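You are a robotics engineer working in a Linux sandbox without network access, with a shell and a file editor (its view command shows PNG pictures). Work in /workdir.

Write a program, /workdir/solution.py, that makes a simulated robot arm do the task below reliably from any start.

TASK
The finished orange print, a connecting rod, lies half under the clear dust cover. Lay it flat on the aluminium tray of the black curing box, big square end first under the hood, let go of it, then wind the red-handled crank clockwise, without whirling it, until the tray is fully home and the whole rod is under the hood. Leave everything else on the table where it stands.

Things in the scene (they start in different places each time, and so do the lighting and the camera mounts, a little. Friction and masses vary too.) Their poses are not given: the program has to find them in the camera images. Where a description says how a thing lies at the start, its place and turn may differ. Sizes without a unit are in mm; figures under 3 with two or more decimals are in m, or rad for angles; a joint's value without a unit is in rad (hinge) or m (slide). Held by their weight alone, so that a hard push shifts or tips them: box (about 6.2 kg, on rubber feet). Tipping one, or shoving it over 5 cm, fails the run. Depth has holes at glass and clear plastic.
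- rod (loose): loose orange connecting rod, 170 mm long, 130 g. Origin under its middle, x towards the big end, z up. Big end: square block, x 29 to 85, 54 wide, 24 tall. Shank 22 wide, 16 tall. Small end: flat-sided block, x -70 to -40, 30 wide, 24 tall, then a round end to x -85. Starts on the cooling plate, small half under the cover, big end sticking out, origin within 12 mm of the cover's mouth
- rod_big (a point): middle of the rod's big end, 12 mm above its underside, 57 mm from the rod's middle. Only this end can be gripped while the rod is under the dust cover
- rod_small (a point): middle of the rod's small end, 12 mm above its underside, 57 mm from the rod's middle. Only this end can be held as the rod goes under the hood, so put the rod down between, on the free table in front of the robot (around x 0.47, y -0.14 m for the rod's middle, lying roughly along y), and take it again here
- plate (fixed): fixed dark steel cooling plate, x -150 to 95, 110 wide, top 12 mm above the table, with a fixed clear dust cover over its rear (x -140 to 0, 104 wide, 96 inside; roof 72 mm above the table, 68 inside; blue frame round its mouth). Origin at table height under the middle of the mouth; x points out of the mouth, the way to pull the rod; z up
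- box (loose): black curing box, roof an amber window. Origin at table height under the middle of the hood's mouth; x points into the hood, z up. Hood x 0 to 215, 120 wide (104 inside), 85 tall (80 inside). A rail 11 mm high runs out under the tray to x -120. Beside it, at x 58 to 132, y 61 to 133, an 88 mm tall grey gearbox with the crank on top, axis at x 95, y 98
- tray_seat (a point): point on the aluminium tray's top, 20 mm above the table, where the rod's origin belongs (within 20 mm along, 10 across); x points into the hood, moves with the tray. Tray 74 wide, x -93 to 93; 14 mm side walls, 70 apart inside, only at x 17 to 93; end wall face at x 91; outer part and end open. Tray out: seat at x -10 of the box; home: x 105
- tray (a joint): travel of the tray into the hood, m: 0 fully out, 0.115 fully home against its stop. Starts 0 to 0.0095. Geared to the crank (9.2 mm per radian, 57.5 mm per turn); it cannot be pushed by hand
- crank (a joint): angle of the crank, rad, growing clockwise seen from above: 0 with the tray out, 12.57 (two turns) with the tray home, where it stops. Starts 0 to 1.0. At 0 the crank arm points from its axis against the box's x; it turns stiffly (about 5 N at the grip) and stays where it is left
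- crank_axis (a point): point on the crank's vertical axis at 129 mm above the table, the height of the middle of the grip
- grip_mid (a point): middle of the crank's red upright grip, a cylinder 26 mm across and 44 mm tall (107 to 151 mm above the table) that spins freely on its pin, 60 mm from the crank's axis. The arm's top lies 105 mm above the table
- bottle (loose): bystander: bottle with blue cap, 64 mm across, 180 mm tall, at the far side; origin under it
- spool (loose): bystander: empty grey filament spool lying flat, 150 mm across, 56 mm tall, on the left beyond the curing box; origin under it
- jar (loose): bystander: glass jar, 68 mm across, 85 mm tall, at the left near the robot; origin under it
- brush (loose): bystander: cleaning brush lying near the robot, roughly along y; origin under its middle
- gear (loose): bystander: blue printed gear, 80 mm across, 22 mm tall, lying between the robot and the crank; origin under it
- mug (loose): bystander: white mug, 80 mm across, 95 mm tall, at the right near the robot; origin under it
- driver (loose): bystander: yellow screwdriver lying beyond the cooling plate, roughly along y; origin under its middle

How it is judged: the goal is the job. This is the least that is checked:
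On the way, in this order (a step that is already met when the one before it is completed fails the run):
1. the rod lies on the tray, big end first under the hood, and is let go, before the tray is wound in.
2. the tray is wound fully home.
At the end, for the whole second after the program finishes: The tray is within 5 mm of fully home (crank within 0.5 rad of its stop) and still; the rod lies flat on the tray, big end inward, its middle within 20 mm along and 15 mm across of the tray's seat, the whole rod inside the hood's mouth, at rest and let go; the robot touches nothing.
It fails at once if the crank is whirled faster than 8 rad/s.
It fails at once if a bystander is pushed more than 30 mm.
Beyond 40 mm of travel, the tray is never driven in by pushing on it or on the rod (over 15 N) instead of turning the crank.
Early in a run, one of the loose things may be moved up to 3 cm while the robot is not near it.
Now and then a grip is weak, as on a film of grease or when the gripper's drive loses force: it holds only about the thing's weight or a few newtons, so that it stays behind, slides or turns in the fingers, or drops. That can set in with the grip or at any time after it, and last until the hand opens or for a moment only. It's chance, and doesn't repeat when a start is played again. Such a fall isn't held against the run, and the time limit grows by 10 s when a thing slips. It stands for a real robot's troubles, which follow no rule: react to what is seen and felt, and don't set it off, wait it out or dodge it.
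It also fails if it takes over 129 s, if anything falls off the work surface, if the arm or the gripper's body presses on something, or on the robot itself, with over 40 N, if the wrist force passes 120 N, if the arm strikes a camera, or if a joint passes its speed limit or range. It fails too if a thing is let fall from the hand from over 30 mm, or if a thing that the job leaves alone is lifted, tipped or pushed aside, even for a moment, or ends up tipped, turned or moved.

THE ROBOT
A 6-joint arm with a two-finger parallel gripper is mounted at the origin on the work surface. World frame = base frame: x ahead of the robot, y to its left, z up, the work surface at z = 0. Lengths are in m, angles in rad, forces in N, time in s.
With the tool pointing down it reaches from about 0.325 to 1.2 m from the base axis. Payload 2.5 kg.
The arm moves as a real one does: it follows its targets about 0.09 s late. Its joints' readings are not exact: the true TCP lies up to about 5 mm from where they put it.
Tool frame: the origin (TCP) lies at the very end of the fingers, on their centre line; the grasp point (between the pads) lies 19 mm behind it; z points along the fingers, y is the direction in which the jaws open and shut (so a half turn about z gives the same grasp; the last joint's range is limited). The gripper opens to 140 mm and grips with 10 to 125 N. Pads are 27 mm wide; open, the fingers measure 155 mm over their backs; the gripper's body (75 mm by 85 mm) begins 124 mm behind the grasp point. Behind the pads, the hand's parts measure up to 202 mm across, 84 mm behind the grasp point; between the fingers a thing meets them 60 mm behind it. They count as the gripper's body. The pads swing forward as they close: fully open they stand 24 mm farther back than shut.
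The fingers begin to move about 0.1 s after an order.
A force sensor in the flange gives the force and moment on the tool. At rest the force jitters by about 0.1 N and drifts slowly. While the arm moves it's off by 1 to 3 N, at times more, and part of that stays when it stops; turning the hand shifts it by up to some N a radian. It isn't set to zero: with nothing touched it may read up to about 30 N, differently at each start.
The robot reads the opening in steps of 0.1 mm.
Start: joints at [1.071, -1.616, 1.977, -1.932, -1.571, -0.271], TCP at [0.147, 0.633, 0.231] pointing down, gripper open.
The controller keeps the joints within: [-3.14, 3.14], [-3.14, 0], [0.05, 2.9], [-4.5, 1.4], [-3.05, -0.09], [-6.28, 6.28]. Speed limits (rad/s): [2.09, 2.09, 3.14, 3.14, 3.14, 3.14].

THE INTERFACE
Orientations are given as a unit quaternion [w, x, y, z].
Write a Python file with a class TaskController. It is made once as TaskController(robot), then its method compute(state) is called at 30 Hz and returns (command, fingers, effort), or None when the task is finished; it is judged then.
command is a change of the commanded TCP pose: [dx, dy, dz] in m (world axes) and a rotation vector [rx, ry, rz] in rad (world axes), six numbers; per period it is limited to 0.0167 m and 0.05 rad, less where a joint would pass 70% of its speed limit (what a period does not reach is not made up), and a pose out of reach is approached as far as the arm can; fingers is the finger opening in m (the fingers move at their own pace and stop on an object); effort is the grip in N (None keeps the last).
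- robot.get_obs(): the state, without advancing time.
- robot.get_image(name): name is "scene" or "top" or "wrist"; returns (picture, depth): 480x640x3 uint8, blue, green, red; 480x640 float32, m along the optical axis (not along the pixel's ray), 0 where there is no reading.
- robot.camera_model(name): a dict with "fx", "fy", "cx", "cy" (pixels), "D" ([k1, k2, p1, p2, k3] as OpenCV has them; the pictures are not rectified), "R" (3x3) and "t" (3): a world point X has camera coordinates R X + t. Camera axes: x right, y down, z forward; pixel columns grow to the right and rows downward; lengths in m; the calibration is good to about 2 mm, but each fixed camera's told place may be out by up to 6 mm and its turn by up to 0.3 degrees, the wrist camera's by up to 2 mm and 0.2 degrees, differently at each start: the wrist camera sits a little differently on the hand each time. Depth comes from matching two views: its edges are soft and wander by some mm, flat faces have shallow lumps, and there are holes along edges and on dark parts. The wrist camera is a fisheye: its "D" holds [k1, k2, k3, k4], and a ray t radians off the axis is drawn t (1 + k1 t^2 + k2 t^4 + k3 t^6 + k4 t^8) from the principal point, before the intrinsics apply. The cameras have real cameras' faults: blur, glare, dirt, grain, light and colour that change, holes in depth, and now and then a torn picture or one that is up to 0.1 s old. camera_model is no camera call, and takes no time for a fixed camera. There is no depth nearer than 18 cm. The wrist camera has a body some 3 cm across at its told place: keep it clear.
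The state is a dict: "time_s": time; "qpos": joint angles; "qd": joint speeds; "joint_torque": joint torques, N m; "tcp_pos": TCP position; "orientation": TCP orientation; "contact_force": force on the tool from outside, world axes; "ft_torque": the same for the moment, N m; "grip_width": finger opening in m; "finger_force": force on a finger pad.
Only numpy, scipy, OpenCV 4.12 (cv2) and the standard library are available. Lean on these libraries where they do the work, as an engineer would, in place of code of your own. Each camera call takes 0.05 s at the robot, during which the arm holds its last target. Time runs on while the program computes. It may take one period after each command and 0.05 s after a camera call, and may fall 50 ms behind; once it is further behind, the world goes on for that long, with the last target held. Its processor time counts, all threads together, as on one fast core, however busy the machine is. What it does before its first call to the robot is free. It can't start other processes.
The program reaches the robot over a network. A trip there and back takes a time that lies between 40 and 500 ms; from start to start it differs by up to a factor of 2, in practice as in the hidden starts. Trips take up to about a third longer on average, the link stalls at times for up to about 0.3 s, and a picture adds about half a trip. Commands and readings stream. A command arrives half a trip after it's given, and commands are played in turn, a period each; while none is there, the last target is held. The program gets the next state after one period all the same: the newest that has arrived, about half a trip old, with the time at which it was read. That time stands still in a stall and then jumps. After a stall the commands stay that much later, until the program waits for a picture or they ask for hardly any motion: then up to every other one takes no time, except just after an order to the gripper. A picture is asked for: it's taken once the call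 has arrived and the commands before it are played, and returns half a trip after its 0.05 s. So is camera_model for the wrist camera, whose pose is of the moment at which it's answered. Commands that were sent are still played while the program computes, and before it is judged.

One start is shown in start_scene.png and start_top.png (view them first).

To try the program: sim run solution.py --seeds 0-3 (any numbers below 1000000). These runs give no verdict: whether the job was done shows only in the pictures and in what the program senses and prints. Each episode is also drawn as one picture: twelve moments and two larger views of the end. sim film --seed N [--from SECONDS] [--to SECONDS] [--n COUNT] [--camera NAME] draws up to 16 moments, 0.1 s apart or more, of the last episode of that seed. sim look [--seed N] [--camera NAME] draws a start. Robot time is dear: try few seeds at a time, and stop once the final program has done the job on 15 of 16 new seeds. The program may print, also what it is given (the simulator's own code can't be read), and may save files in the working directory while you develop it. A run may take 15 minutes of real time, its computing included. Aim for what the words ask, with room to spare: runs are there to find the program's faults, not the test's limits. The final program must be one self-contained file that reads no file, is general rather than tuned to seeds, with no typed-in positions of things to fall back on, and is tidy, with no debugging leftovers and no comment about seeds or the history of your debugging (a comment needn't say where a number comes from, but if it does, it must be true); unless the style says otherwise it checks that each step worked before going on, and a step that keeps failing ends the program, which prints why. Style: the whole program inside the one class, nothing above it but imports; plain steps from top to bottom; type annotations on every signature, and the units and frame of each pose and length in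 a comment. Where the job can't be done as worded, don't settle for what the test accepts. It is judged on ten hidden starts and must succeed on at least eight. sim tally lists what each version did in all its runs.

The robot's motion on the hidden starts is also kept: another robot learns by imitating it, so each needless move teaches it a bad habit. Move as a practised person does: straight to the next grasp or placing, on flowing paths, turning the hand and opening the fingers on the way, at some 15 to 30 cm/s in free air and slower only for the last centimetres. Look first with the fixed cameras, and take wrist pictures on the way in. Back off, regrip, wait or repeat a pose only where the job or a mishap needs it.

View /workdir/start_scene.png

View /workdir/start_top.png

```bash
cd /workdir; ls -la; sim --help; sim run --help; sim look --help; sim film --help; nproc; python3 -c "import sys,scipy,numpy;print(sys.version,scipy.__version__,numpy.__version__)"
```

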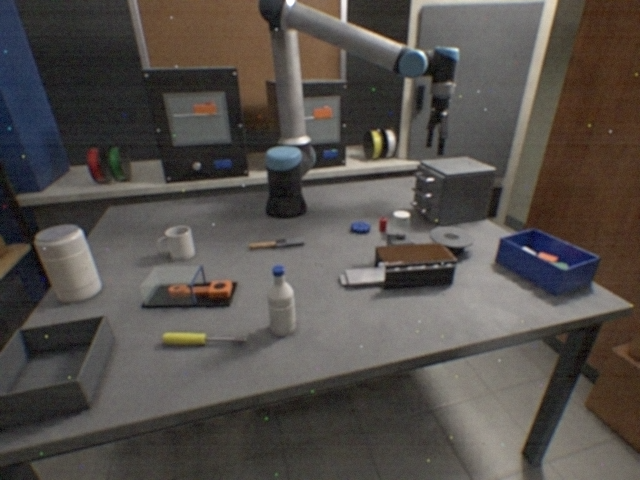

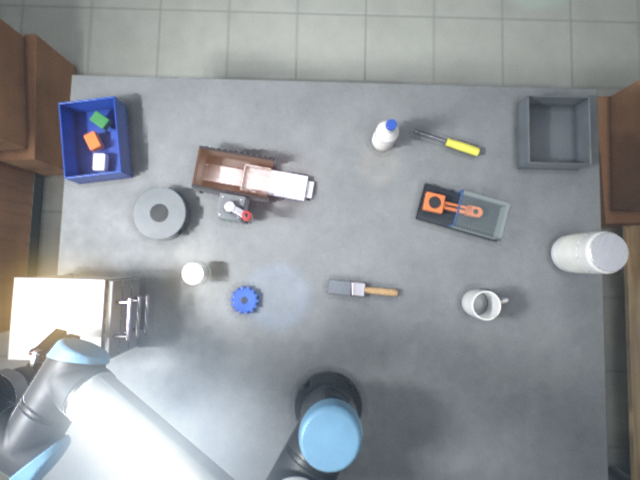

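```text
total 836
drwxr-xr-x  3 agent agent   4096 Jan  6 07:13 .
drwxr-xr-x 23 root  root    4096 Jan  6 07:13 ..
drwxr-xr-x  2 agent agent   4096 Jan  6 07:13 pics
-rw-r--r--  1 agent agent 458479 Jan  1  1970 start_scene.png
-rw-r--r--  1 agent agent 382065 Jan  1  1970 start_top.png
usage: sim [-h] {run,look,film,tally} ...

positional arguments:
  {run,look,film,tally}

options:
  -h, --help            show this help message and exit
usage: sim run [-h] [--seeds SEEDS] [--film] program

positional arguments:
  program

options:
  -h, --help     show this help message and exit
  --seeds SEEDS
  --film
usage: sim look [-h] [--seed SEED] [--camera CAMERA]

options:
  -h, --help       show this help message and exit
  --seed SEED
  --camera CAMERA
usage: sim film [-h] [--seed SEED] [--from START] [--to STOP] [--n N]
                [--camera CAMERA]

options:
  -h, --help       show this help message and exit
  --seed SEED
  --from START
  --to STOP
  --n N
  --camera CAMERA
4
3.13.15 (main, Aug  5 2026, 12:25:43) [GCC 15.3.0] 1.16.1 2.3.5
```

```bash
cd /workdir; mkdir -p dev data; cat > dev/grab.py <<'E'
import numpy as np, pickle, os, time
class TaskController:
    def __init__(s, robot):
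        s.r=robot
    def compute(s, st):
        d={'st':st}
        for n in ['top','scene','wrist']:
            d[n]=[s.r.get_image(n) for _ in range(2)]
            d[n+'_m']=s.r.camera_model(n)
            print(n,s.r.get_obs()['time_s'])
        print(st); print(d['top_m'],d['scene_m'],d['wrist_m'])
        pickle.dump(d,open('/workdir/data/g_%d.pkl'%(time.time()*1000),'wb'))
        return None
E
time sim run dev/grab.py --seeds 0-5; ls data pics
```

```text
seed 0: ran (3.58 s)
  peaks (forces smoothed over 0.04 s; joint_speed as a share of its limit): {'wrist_N': 0.02, 'joint_speed': 0.0}
  printed:
    top 0.5833
    scene 1.2833
    wrist 2.175
    {'time_s': 0.0, 'qpos': array([ 1.07099689, -1.6163015 ,  1.97740584, -1.93189899, -1.57080033,
           -0.27100811]), 'qd': array([ 6.39129471e-04, -4.38653726e-04, -1.26708812e-03, -1.72681340e-04,
           -1.16861693e-03,  5.70726834e-05]), 'joint_torque': array([ 2.47711224e-02, -3.94534232e+01, -4.47334278e+01, -4.28931864e+00,
           -1.00190834e-02,  1.09754399e-02]), 'tcp_pos': array([0.14743386, 0.63306922, 0.23121061]), 'orientation': array([2.16639897e-06, 7.83198735e-01, 6.21771454e-01, 9.76659575e-09]), 'contact_force': array([ 2.28497359,  4.00059907, -6.67605337]), 'ft_torque': array([ 0.1055834 , -0.13500057, -0.04357275]), 'finger_force': 0.0, 'grip_width': 0.140012}
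    {'fx': 489.59, 'fy': 489.59, 'cx': 316.41, 'cy': 217.19, 'D': array([0., 0., 0., 0., 0.]), 'R': array([[-0.00734462, -0.99997195,  0.00147131],
           [-0.99512294,  0.00716425, -0.09838196],
           [ 0.09836866, -0.00218671, -0.99514764]]), 't': array([0.03044539, 0.55029526, 1.37838961])} {'fx': 351.73333333333335, 'fy': 351.73333333333335, 'cx': 324.14000000000004, 'cy': 235.20666666666668, 'D': array([0., 0., 0., 0., 0.]), 'R': array([[ 0.2795521 ,  0.96011577,  0.00532384],
           [ 0.47814366, -0.13440599, -0.86793644],
           [-0.83260391,  0.24517901, -0.49664674]]), 't': array([-0.18898088, -0.16497176,  1.5963483 ])} {'fx': 298.812, 'fy': 298.972, 'cx': 320.804, 'cy': 260.928, 'D': array([-0.02595,  0.00918, -0.00904,  0.00215]), 'R': array([[ 9.74280777e-01, -2.25337429e-01, -1.06494416e-04],
           [-2.20841017e-01, -9.54933576e-01,  1.98320727e-01],
           [-4.47907779e-02, -1.93196554e-01, -9.80137173e-01]]), 't': array([0.0111923 , 0.61112974, 0.58768662])}
seed 1: ran (3.57 s)
  peaks (forces smoothed over 0.04 s; joint_speed as a share of its limit): {'wrist_N': 0.02, 'joint_speed': 0.0}
  printed:
    top 0.6
    scene 1.2833
    wrist 2.1667
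    {'time_s': 0.0, 'qpos': array([ 1.07100065, -1.61629805,  1.97740059, -1.93190274, -1.57079926,
           -0.27099815]), 'qd': array([-0.00012947,  0.00010316, -0.00110316,  0.00024364,  0.00097017,
            0.00102687]), 'joint_torque': array([ 3.07312600e-02, -3.94894641e+01, -4.47198247e+01, -4.28523696e+00,
            2.03524514e-02,  2.55761469e-02]), 'tcp_pos': array([0.14743329, 0.63307389, 0.23121234]), 'orientation': array([5.96569335e-07, 7.83200660e-01, 6.21769029e-01, 2.35735262e-06]), 'contact_force': array([ 0.48769873, -4.09275117, -1.72903466]), 'ft_torque': array([-0.03481282,  0.01925095, -0.0366327 ]), 'finger_force': 0.0, 'grip_width': 0.140012}
    {'fx': 489.59, 'fy': 489.59, 'cx': 316.41, 'cy': 217.19, 'D': array([0., 0., 0., 0., 0.]), 'R': array([[-0.02008983, -0.99979199, -0.00351684],
           [-0.9941239 ,  0.02034991, -0.10631815],
           [ 0.1063676 ,  0.00136026, -0.99432594]]), 't': array([0.05309902, 0.54543029, 1.39660343])} {'fx': 351.73333333333335, 'fy': 351.73333333333335, 'cx': 324.14000000000004, 'cy': 235.20666666666668, 'D': array([0., 0., 0., 0., 0.]), 'R': array([[ 0.30490467,  0.95234155,  0.00887166],
           [ 0.45140363, -0.13630784, -0.88184745],
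           [-0.8386107 ,  0.27288411, -0.47145134]]), 't': array([-0.21024782, -0.15531968,  1.58525529])} {'fx': 298.812, 'fy': 298.972, 'cx': 320.804, 'cy': 260.928, 'D': array([-0.02595,  0.00918, -0.00904,  0.00215]), 'R': array([[ 9.74280782e-01, -2.25337408e-01, -1.06326625e-04],
           [-2.20841037e-01, -9.54933612e-01,  1.98320533e-01],
           [-4.47905696e-02, -1.93196402e-01, -9.80137212e-01]]), 't': array([0.01119275, 0.61112986, 0.58768682])}
seed 2: ran (3.5 s)
  peaks (forces smoothed over 0.04 s; joint_speed as a share of its limit): {'wrist_N': 0.02, 'joint_speed': 0.0}
  printed:
    top 0.575
    scene 1.2417
    wrist 2.1083
    {'time_s': 0.0, 'qpos': array([ 1.07100572, -1.61629792,  1.97740301, -1.93189934, -1.57080336,
           -0.27099513]), 'qd': array([-0.00026808, -0.00059078,  0.00055276,  0.00069092,  0.00043161,
           -0.00076019]), 'joint_torque': array([ 2.48698583e-02, -3.95136912e+01, -4.47345019e+01, -4.28986655e+00,
           -7.52517297e-03, -1.98165228e-02]), 'tcp_pos': array([0.14743014, 0.63307166, 0.23121027]), 'orientation': array([3.64055537e-06, 7.83200024e-01, 6.21769831e-01, 4.16445925e-07]), 'contact_force': array([-0.17433832, -1.33031769, -5.80342157]), 'ft_torque': array([ 0.03907841,  0.08434707, -0.01891222]), 'finger_force': 0.0, 'grip_width': 0.140012}
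    {'fx': 489.59, 'fy': 489.59, 'cx': 316.41, 'cy': 217.19, 'D': array([0., 0., 0., 0., 0.]), 'R': array([[ 0.01456611, -0.99963692,  0.02266845],
           [-0.99456079, -0.01682309, -0.10279022],
           [ 0.10313425, -0.02104789, -0.99444473]]), 't': array([0.01818877, 0.55418678, 1.40340795])} {'fx': 351.73333333333335, 'fy': 351.73333333333335, 'cx': 324.14000000000004, 'cy': 235.20666666666668, 'D': array([0., 0., 0., 0., 0.]), 'R': array([[ 0.27191271,  0.96210742, -0.02031703],
           [ 0.46861191, -0.15082118, -0.87043429],
           [-0.84051553,  0.22716134, -0.4918652 ]]), 't': array([-0.17213857, -0.17373899,  1.60844325])} {'fx': 298.812, 'fy': 298.972, 'cx': 320.804, 'cy': 260.928, 'D': array([-0.02595,  0.00918, -0.00904,  0.00215]), 'R': array([[ 9.74280785e-01, -2.25337392e-01, -1.06373495e-04],
           [-2.20841006e-01, -9.54933592e-01,  1.98320664e-01],
           [-4.47906408e-02, -1.93196521e-01, -9.80137186e-01]]), 't': array([0.01119336, 0.61112926, 0.58768684])}
seed 3: ran (3.93 s)
  peaks (forces smoothed over 0.04 s; joint_speed as a share of its limit): {'wrist_N': 0.03, 'joint_speed': 0.0}
  printed:
    top 0.675
    scene 1.4833
    wrist 2.5083
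    {'time_s': 0.0, 'qpos': array([ 1.07100207, -1.6162986 ,  1.97739925, -1.93189977, -1.5707942 ,
           -0.27100014]), 'qd': array([-4.51119391e-04,  4.62562536e-04, -3.24028718e-05,  9.12167721e-04,
           -4.61427916e-04, -4.99181988e-04]), 'joint_torque': array([ 1.86615249e-03, -3.95543952e+01, -4.47406938e+01, -4.25903152e+00,
            5.44452107e-03, -3.95987581e-03]), 'tcp_pos': array([0.14743062, 0.63307467, 0.2312132 ]), 'orientation': array([-1.52630105e-06,  7.83199604e-01,  6.21770360e-01,  8.72982160e-07]), 'contact_force': array([1.97308758, 0.18030154, 0.55192637]), 'ft_torque': array([-0.00240189, -0.02578849, -0.00736387]), 'finger_force': 0.0, 'grip_width': 0.140012}
    {'fx': 489.59, 'fy': 489.59, 'cx': 316.41, 'cy': 217.19, 'D': array([0., 0., 0., 0., 0.]), 'R': array([[ 0.02337024, -0.9997061 , -0.00644631],
           [-0.99678379, -0.02280655, -0.07682412],
           [ 0.07665452,  0.00822098, -0.99702382]]), 't': array([0.03980422, 0.53039862, 1.41628576])} {'fx': 351.73333333333335, 'fy': 351.73333333333335, 'cx': 324.14000000000004, 'cy': 235.20666666666668, 'D': array([0., 0., 0., 0., 0.]), 'R': array([[ 0.27929845,  0.96018343, -0.00633654],
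           [ 0.47242033, -0.14315698, -0.86966954],
           [-0.83594941,  0.23990384, -0.49359369]]), 't': array([-0.17735183, -0.17886589,  1.60934884])} {'fx': 298.812, 'fy': 298.972, 'cx': 320.804, 'cy': 260.928, 'D': array([-0.02595,  0.00918, -0.00904,  0.00215]), 'R': array([[ 9.74280749e-01, -2.25337549e-01, -1.06403903e-04],
           [-2.20841157e-01, -9.54933568e-01,  1.98320610e-01],
           [-4.47906890e-02, -1.93196454e-01, -9.80137197e-01]]), 't': array([0.01119265, 0.61112975, 0.58768675])}
seed 4: ran (5.19 s)
  peaks (forces smoothed over 0.04 s; joint_speed as a share of its limit): {'wrist_N': 0.03, 'joint_speed': 0.0}
  printed:
    top 0.9833
    scene 2.1833
    wrist 3.7167
    {'time_s': 0.0, 'qpos': array([ 1.07100154, -1.61629789,  1.97740195, -1.93189675, -1.57079848,
           -0.27100039]), 'qd': array([-3.81428667e-05,  1.70423559e-04, -4.70179590e-04, -2.06222247e-04,
           -7.54853747e-04,  3.21459597e-04]), 'joint_torque': array([ 2.00766420e-02, -3.95350163e+01, -4.47408169e+01, -4.27896720e+00,
           -3.21050069e-02, -1.50586225e-02]), 'tcp_pos': array([0.14743108, 0.63307159, 0.23121063]), 'orientation': array([ 1.69593079e-06,  7.83199688e-01,  6.21770254e-01, -1.25114747e-06]), 'contact_force': array([-5.12404355, -0.59979906, -1.45151949]), 'ft_torque': array([-0.00116448,  0.15943543, -0.04374942]), 'finger_force': 0.0, 'grip_width': 0.140012}
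    {'fx': 489.59, 'fy': 489.59, 'cx': 316.41, 'cy': 217.19, 'D': array([0., 0., 0., 0., 0.]), 'R': array([[ 0.01200969, -0.99985195, -0.01232272],
           [-0.99397774, -0.01059491, -0.10906883],
           [ 0.10892212,  0.01355839, -0.99395782]]), 't': array([0.04009944, 0.55187347, 1.39800444])} {'fx': 351.73333333333335, 'fy': 351.73333333333335, 'cx': 324.14000000000004, 'cy': 235.20666666666668, 'D': array([0., 0., 0., 0., 0.]), 'R': array([[ 0.27851515,  0.96038707, -0.00927343],
           [ 0.45173148, -0.13951209, -0.88117821],
           [-0.84756592,  0.24123238, -0.4726933 ]]), 't': array([-0.19768726, -0.1357611 ,  1.6052475 ])} {'fx': 298.812, 'fy': 298.972, 'cx': 320.804, 'cy': 260.928, 'D': array([-0.02595,  0.00918, -0.00904,  0.00215]), 'R': array([[ 9.74280756e-01, -2.25337520e-01, -1.06373064e-04],
           [-2.20841136e-01, -9.54933579e-01,  1.98320578e-01],
           [-4.47906465e-02, -1.93196432e-01, -9.80137203e-01]]), 't': array([0.01119283, 0.61112991, 0.58768689])}
seed 5: ran (3.49 s)
  peaks (forces smoothed over 0.04 s; joint_speed as a share of its limit): {'wrist_N': 0.02, 'joint_speed': 0.0}
  printed:
    top 0.5667
    scene 1.25
    wrist 2.1
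    {'time_s': 0.0, 'qpos': array([ 1.07100235, -1.61630189,  1.97740097, -1.93190551, -1.57079776,
           -0.27100512]), 'qd': array([ 3.85349896e-04,  1.08024418e-03, -6.95907673e-04, -7.02120253e-04,
            1.00695962e-04,  3.95971660e-05]), 'joint_torque': array([ 2.27952662e-02, -3.95853899e+01, -4.47683459e+01, -4.26629930e+00,
           -3.94817358e-02,  1.27773760e-02]), 'tcp_pos': array([0.14743202, 0.63307492, 0.23121482]), 'orientation': array([-1.30675549e-06,  7.83197965e-01,  6.21772424e-01,  4.93268066e-06]), 'contact_force': array([ 0.75276541, -4.64630519, -0.96732495]), 'ft_torque': array([-0.28388309, -0.0872613 ,  0.18507949]), 'finger_force': 0.0, 'grip_width': 0.140012}
    {'fx': 489.59, 'fy': 489.59, 'cx': 316.41, 'cy': 217.19, 'D': array([0., 0., 0., 0., 0.]), 'R': array([[-0.01617772, -0.99976309,  0.01456185],
           [-0.99541061,  0.01473006, -0.09455553],
           [ 0.09431863, -0.01602472, -0.99541308]]), 't': array([0.03752783, 0.53803269, 1.39398322])} {'fx': 351.73333333333335, 'fy': 351.73333333333335, 'cx': 324.14000000000004, 'cy': 235.20666666666668, 'D': array([0., 0., 0., 0., 0.]), 'R': array([[ 0.27962899,  0.95993426,  0.01827126],
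           [ 0.46911769, -0.12000047, -0.87494484],
           [-0.83769697,  0.25323131, -0.48387776]]), 't': array([-0.18735604, -0.16067715,  1.59890875])} {'fx': 298.812, 'fy': 298.972, 'cx': 320.804, 'cy': 260.928, 'D': array([-0.02595,  0.00918, -0.00904,  0.00215]), 'R': array([[ 9.74280785e-01, -2.25337392e-01, -1.06373495e-04],
           [-2.20841006e-01, -9.54933592e-01,  1.98320664e-01],
           [-4.47906408e-02, -1.93196521e-01, -9.80137186e-01]]), 't': array([0.01119302, 0.61112927, 0.58768673])}
6 run
data:
g_1799219650581.pkl
g_1799219650653.pkl
g_1799219650758.pkl
g_1799219650772.pkl
g_1799219655486.pkl
g_1799219656348.pkl

pics:

real	0m11.868s
user	0m0.016s
sys	0m0.008s
```

```bash
cd /workdir; cat > dev/v.py <<'E'
import pickle,glob,cv2,numpy as np
fs=sorted(glob.glob('data/g_*.pkl'))
D=[pickle.load(open(f,'rb')) for f in fs]
cv2.imwrite('pics/a.png',np.vstack([np.hstack([d['top'][0][0] for d in D[i:i+2]]) for i in (0,2,4)]))
d=D[0]
def dv(z,a,b):
    o=cv2.applyColorMap(np.clip((z-a)/(b-a)*255,0,255).astype('u1'),cv2.COLORMAP_TURBO);o[z==0]=0;return o
def height(z,m):
    v,u=np.mgrid[:480,:640]
    P=np.stack([(u-m['cx'])/m['fx']*z,(v-m['cy'])/m['fy']*z,z],-1)
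    return np.where(z>0,((P-m['t'])@m['R'])[...,2],0)
cv2.imwrite('pics/b.png',np.vstack([np.hstack([dv(height(d['top'][0][1],d['top_m']),-.02,.15),dv(height(d['scene'][0][1],d['scene_m']),-.02,.15)]),np.hstack([d['wrist'][0][0],dv(d['wrist'][0][1],.15,.7)])]))
E
python3 dev/v.py; ls -R /workdir | head -40
```

View /workdir/pics/a.png

View /workdir/pics/b.png

```text
/workdir:
data
dev
pics
start_scene.png
start_top.png

/workdir/data:
g_1799219650581.pkl
g_1799219650653.pkl
g_1799219650758.pkl
g_1799219650772.pkl
g_1799219655486.pkl
g_1799219656348.pkl

/workdir/dev:
grab.py
v.py

/workdir/pics:
a.png
b.png
```

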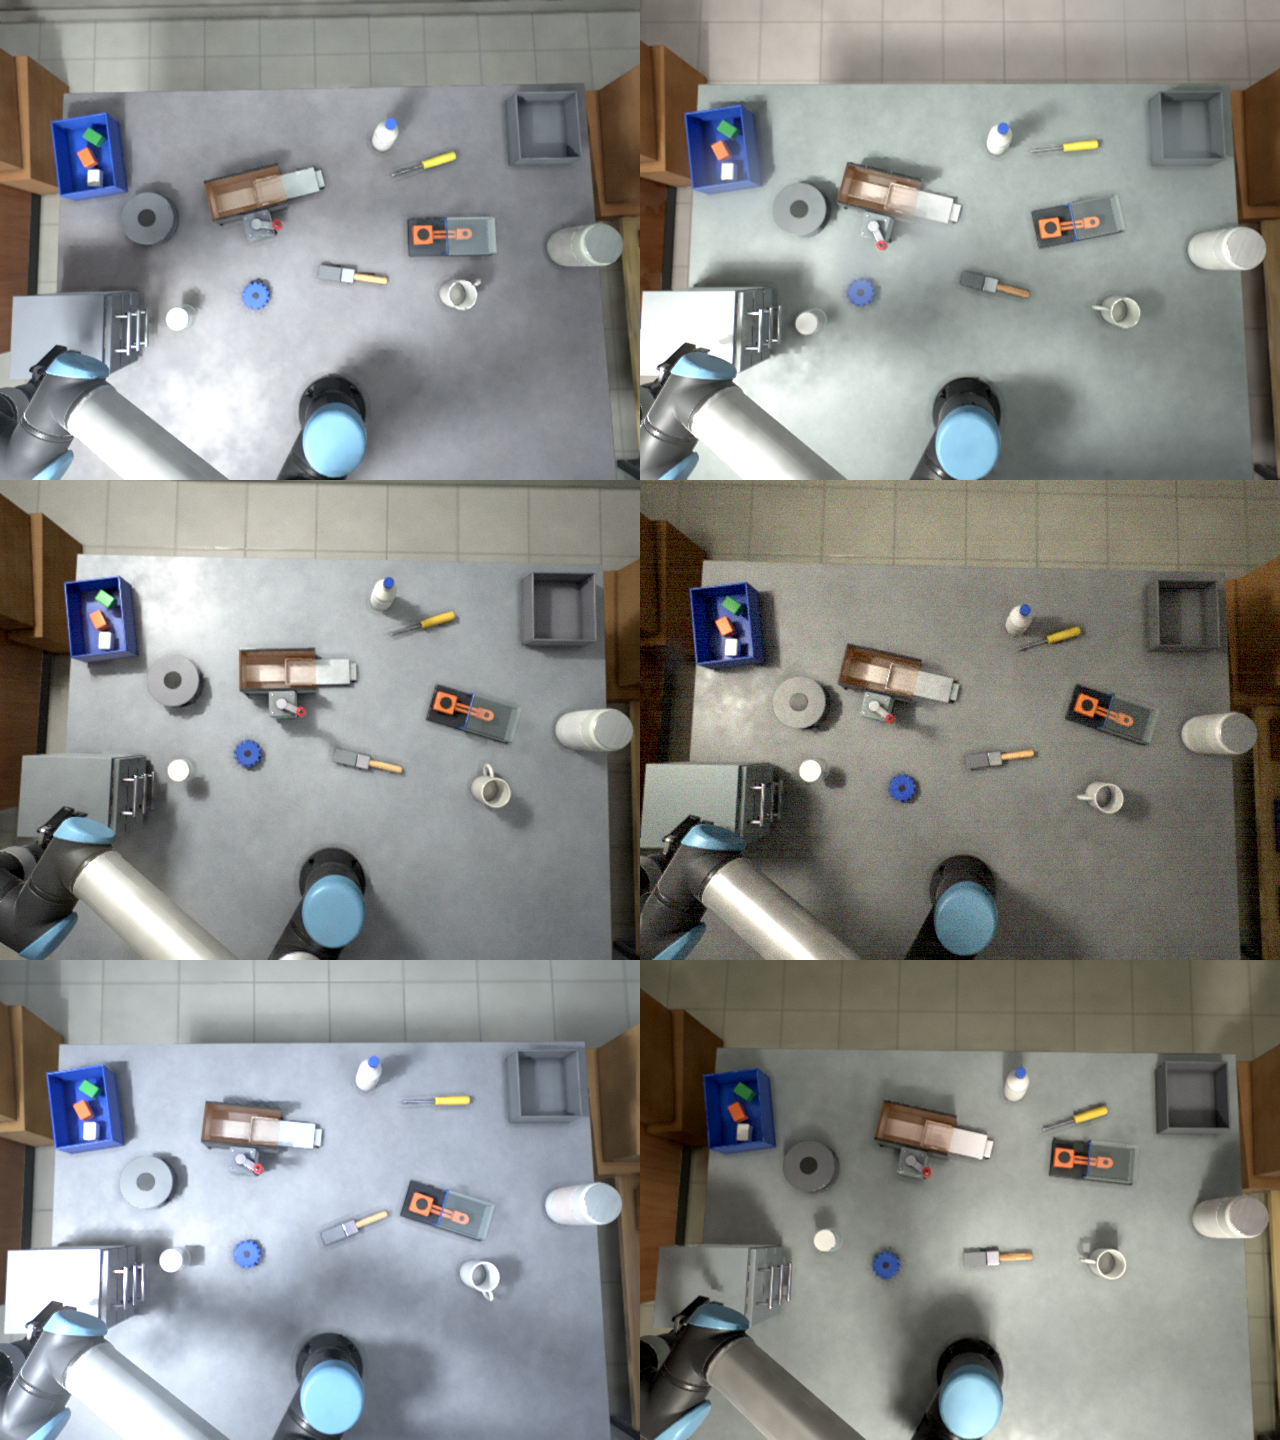

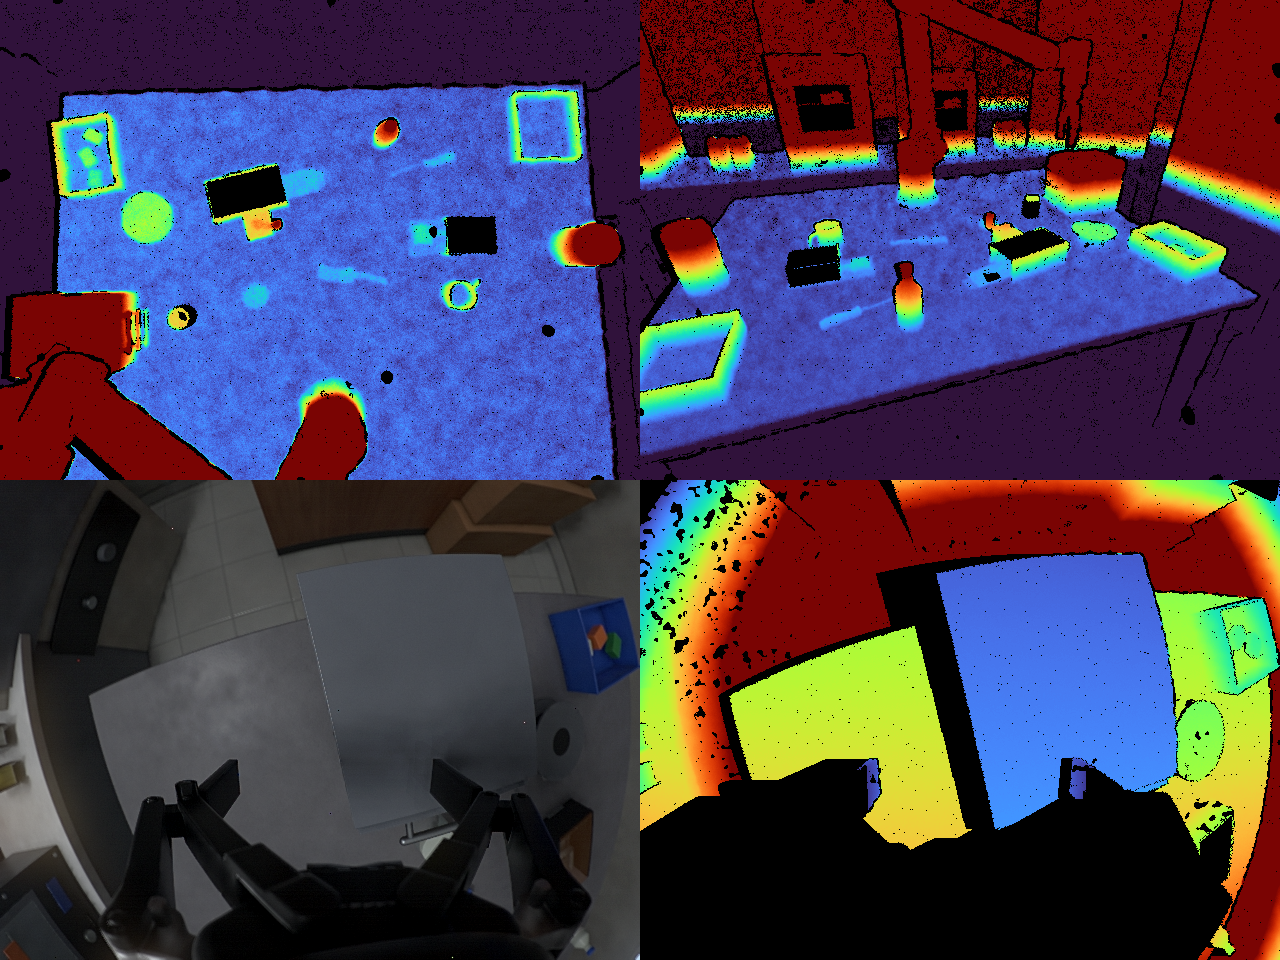

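```bash
cd /workdir; cat > dev/v2.py <<'E'
import pickle,glob,cv2,numpy as np
fs=sorted(glob.glob('data/g_*.pkl'))
D=[pickle.load(open(f,'rb')) for f in fs]
rows=[]
for d in D[:6]:
    im=d['top'][0][0]
    rows.append(np.hstack([cv2.resize(im[130:270,180:380],None,fx=4,fy=4,interpolation=cv2.INTER_CUBIC),cv2.resize(im[150:290,390:530],None,fx=4,fy=4,interpolation=cv2.INTER_CUBIC)]))
cv2.imwrite('pics/a.png',np.vstack([rows[0],rows[3],rows[4]]))
from scipy.spatial.transform import Rotation as Ro
for d in D:
    m=d['wrist_m'];st=d['st'];q=st['orientation'];R=Ro.from_quat(q,scalar_first=True).as_matrix()
    print(R.T@(-m['R'].T@m['t']-st['tcp_pos']),'\n',R.T@m['R'].T)
    z=d['top'][0][1];m=d['top_m']
    v,u=np.mgrid[:480,:640]
    P=(np.stack([(u-m['cx'])/m['fx']*z,(v-m['cy'])/m['fy']*z,z],-1)-m['t'])@m['R']
    c=P[300:345,20:100].reshape(-1,3);print(np.median(c,0), -m['R'].T@m['t'])
    k=(P[...,2]>.15)&(P[...,2]<.25)&(z>0)&(P[...,1]>.3);print(np.percentile(P[k],[1,99],axis=0))
print(R)
E
python3 dev/v2.py
```

View /workdir/pics/a.png

```text
[ 0.06550982 -0.01222853 -0.22360283] 
 [[ 1.50818543e-03 -9.80135486e-01 -1.98323358e-01]
 [ 9.99998857e-01  1.50008242e-03  1.91100506e-04]
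 [ 1.10196995e-04 -1.98323419e-01  9.80136628e-01]]
[0.27983459 0.67770208 0.22356685] [0.39473868 0.04008877 1.4468549 ]
[[0.15508518 0.52747212 0.15490896]
 [0.34431519 0.79495124 0.23325288]]
[ 0.06551298 -0.0122293  -0.2236046 ] 
 [[ 1.50197100e-03 -9.80136573e-01 -1.98318036e-01]
 [ 9.99998866e-01  1.49393276e-03  1.90154964e-04]
 [ 1.09895976e-04 -1.98318096e-01  9.80137705e-01]]
[0.28228957 0.64448629 0.22774154] [0.41224471 0.02951622 1.4257955 ]
[[0.16891984 0.52111548 0.15582193]
 [0.35613016 0.78529755 0.23560857]]
[ 0.06550969 -0.01222646 -0.22360178] 
 [[ 1.50464050e-03 -9.80135413e-01 -1.98323744e-01]
 [ 9.99998863e-01  1.49559769e-03  1.95390271e-04]
 [ 1.05103610e-04 -1.98323813e-01  9.80136549e-01]]
[0.25026971 0.66470896 0.22454119] [0.4191978  0.04024583 1.45307464]
[[0.16064172 0.51207668 0.15577438]
 [0.35079919 0.78150671 0.23218061]]
[ 0.06551068 -0.01222591 -0.22360542] 
 [[ 1.50615543e-03 -9.80136816e-01 -1.98316799e-01]
 [ 9.99998859e-01  1.49856821e-03  1.88344284e-04]
 [ 1.12588085e-04 -1.98316857e-01  9.80137955e-01]]
[0.26878166 0.64433721 0.22018425] [0.40616808 0.05704408 1.4521643 ]
[[0.16641499 0.51989603 0.15584606]
 [0.35538954 0.79028954 0.22868688]]
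[ 0.0655101  -0.01222671 -0.22359986] 
 [[ 1.49953099e-03 -9.80134203e-01 -1.98329764e-01]
 [ 9.99998870e-01  1.49165371e-03  1.89121757e-04]
 [ 1.10474627e-04 -1.98329824e-01  9.80135332e-01]]
[0.27474205 0.65558797 0.2212197 ] [0.40469197 0.05193187 1.43791662]
[[0.16192194 0.51689599 0.15440967]
 [0.35001207 0.78734506 0.23036311]]
[ 0.0655111  -0.01222729 -0.22360499] 
 [[ 1.50494342e-03 -9.80136874e-01 -1.98316524e-01]
 [ 9.99998862e-01  1.49636485e-03  1.93122296e-04]
 [ 1.07467592e-04 -1.98316589e-01  9.80138010e-01]]
[0.26503013 0.6773318  0.21447273] [0.39579475 0.02698587 1.45024377]
[[0.15923128 0.52069748 0.15496373]
 [0.34787299 0.7901049  0.22457199]]
[[ 2.26803503e-01  9.73940538e-01  1.49162021e-07]
 [ 9.73940538e-01 -2.26803503e-01 -4.21235750e-06]
 [-4.06875526e-06  1.10065238e-06 -1.00000000e+00]]
```

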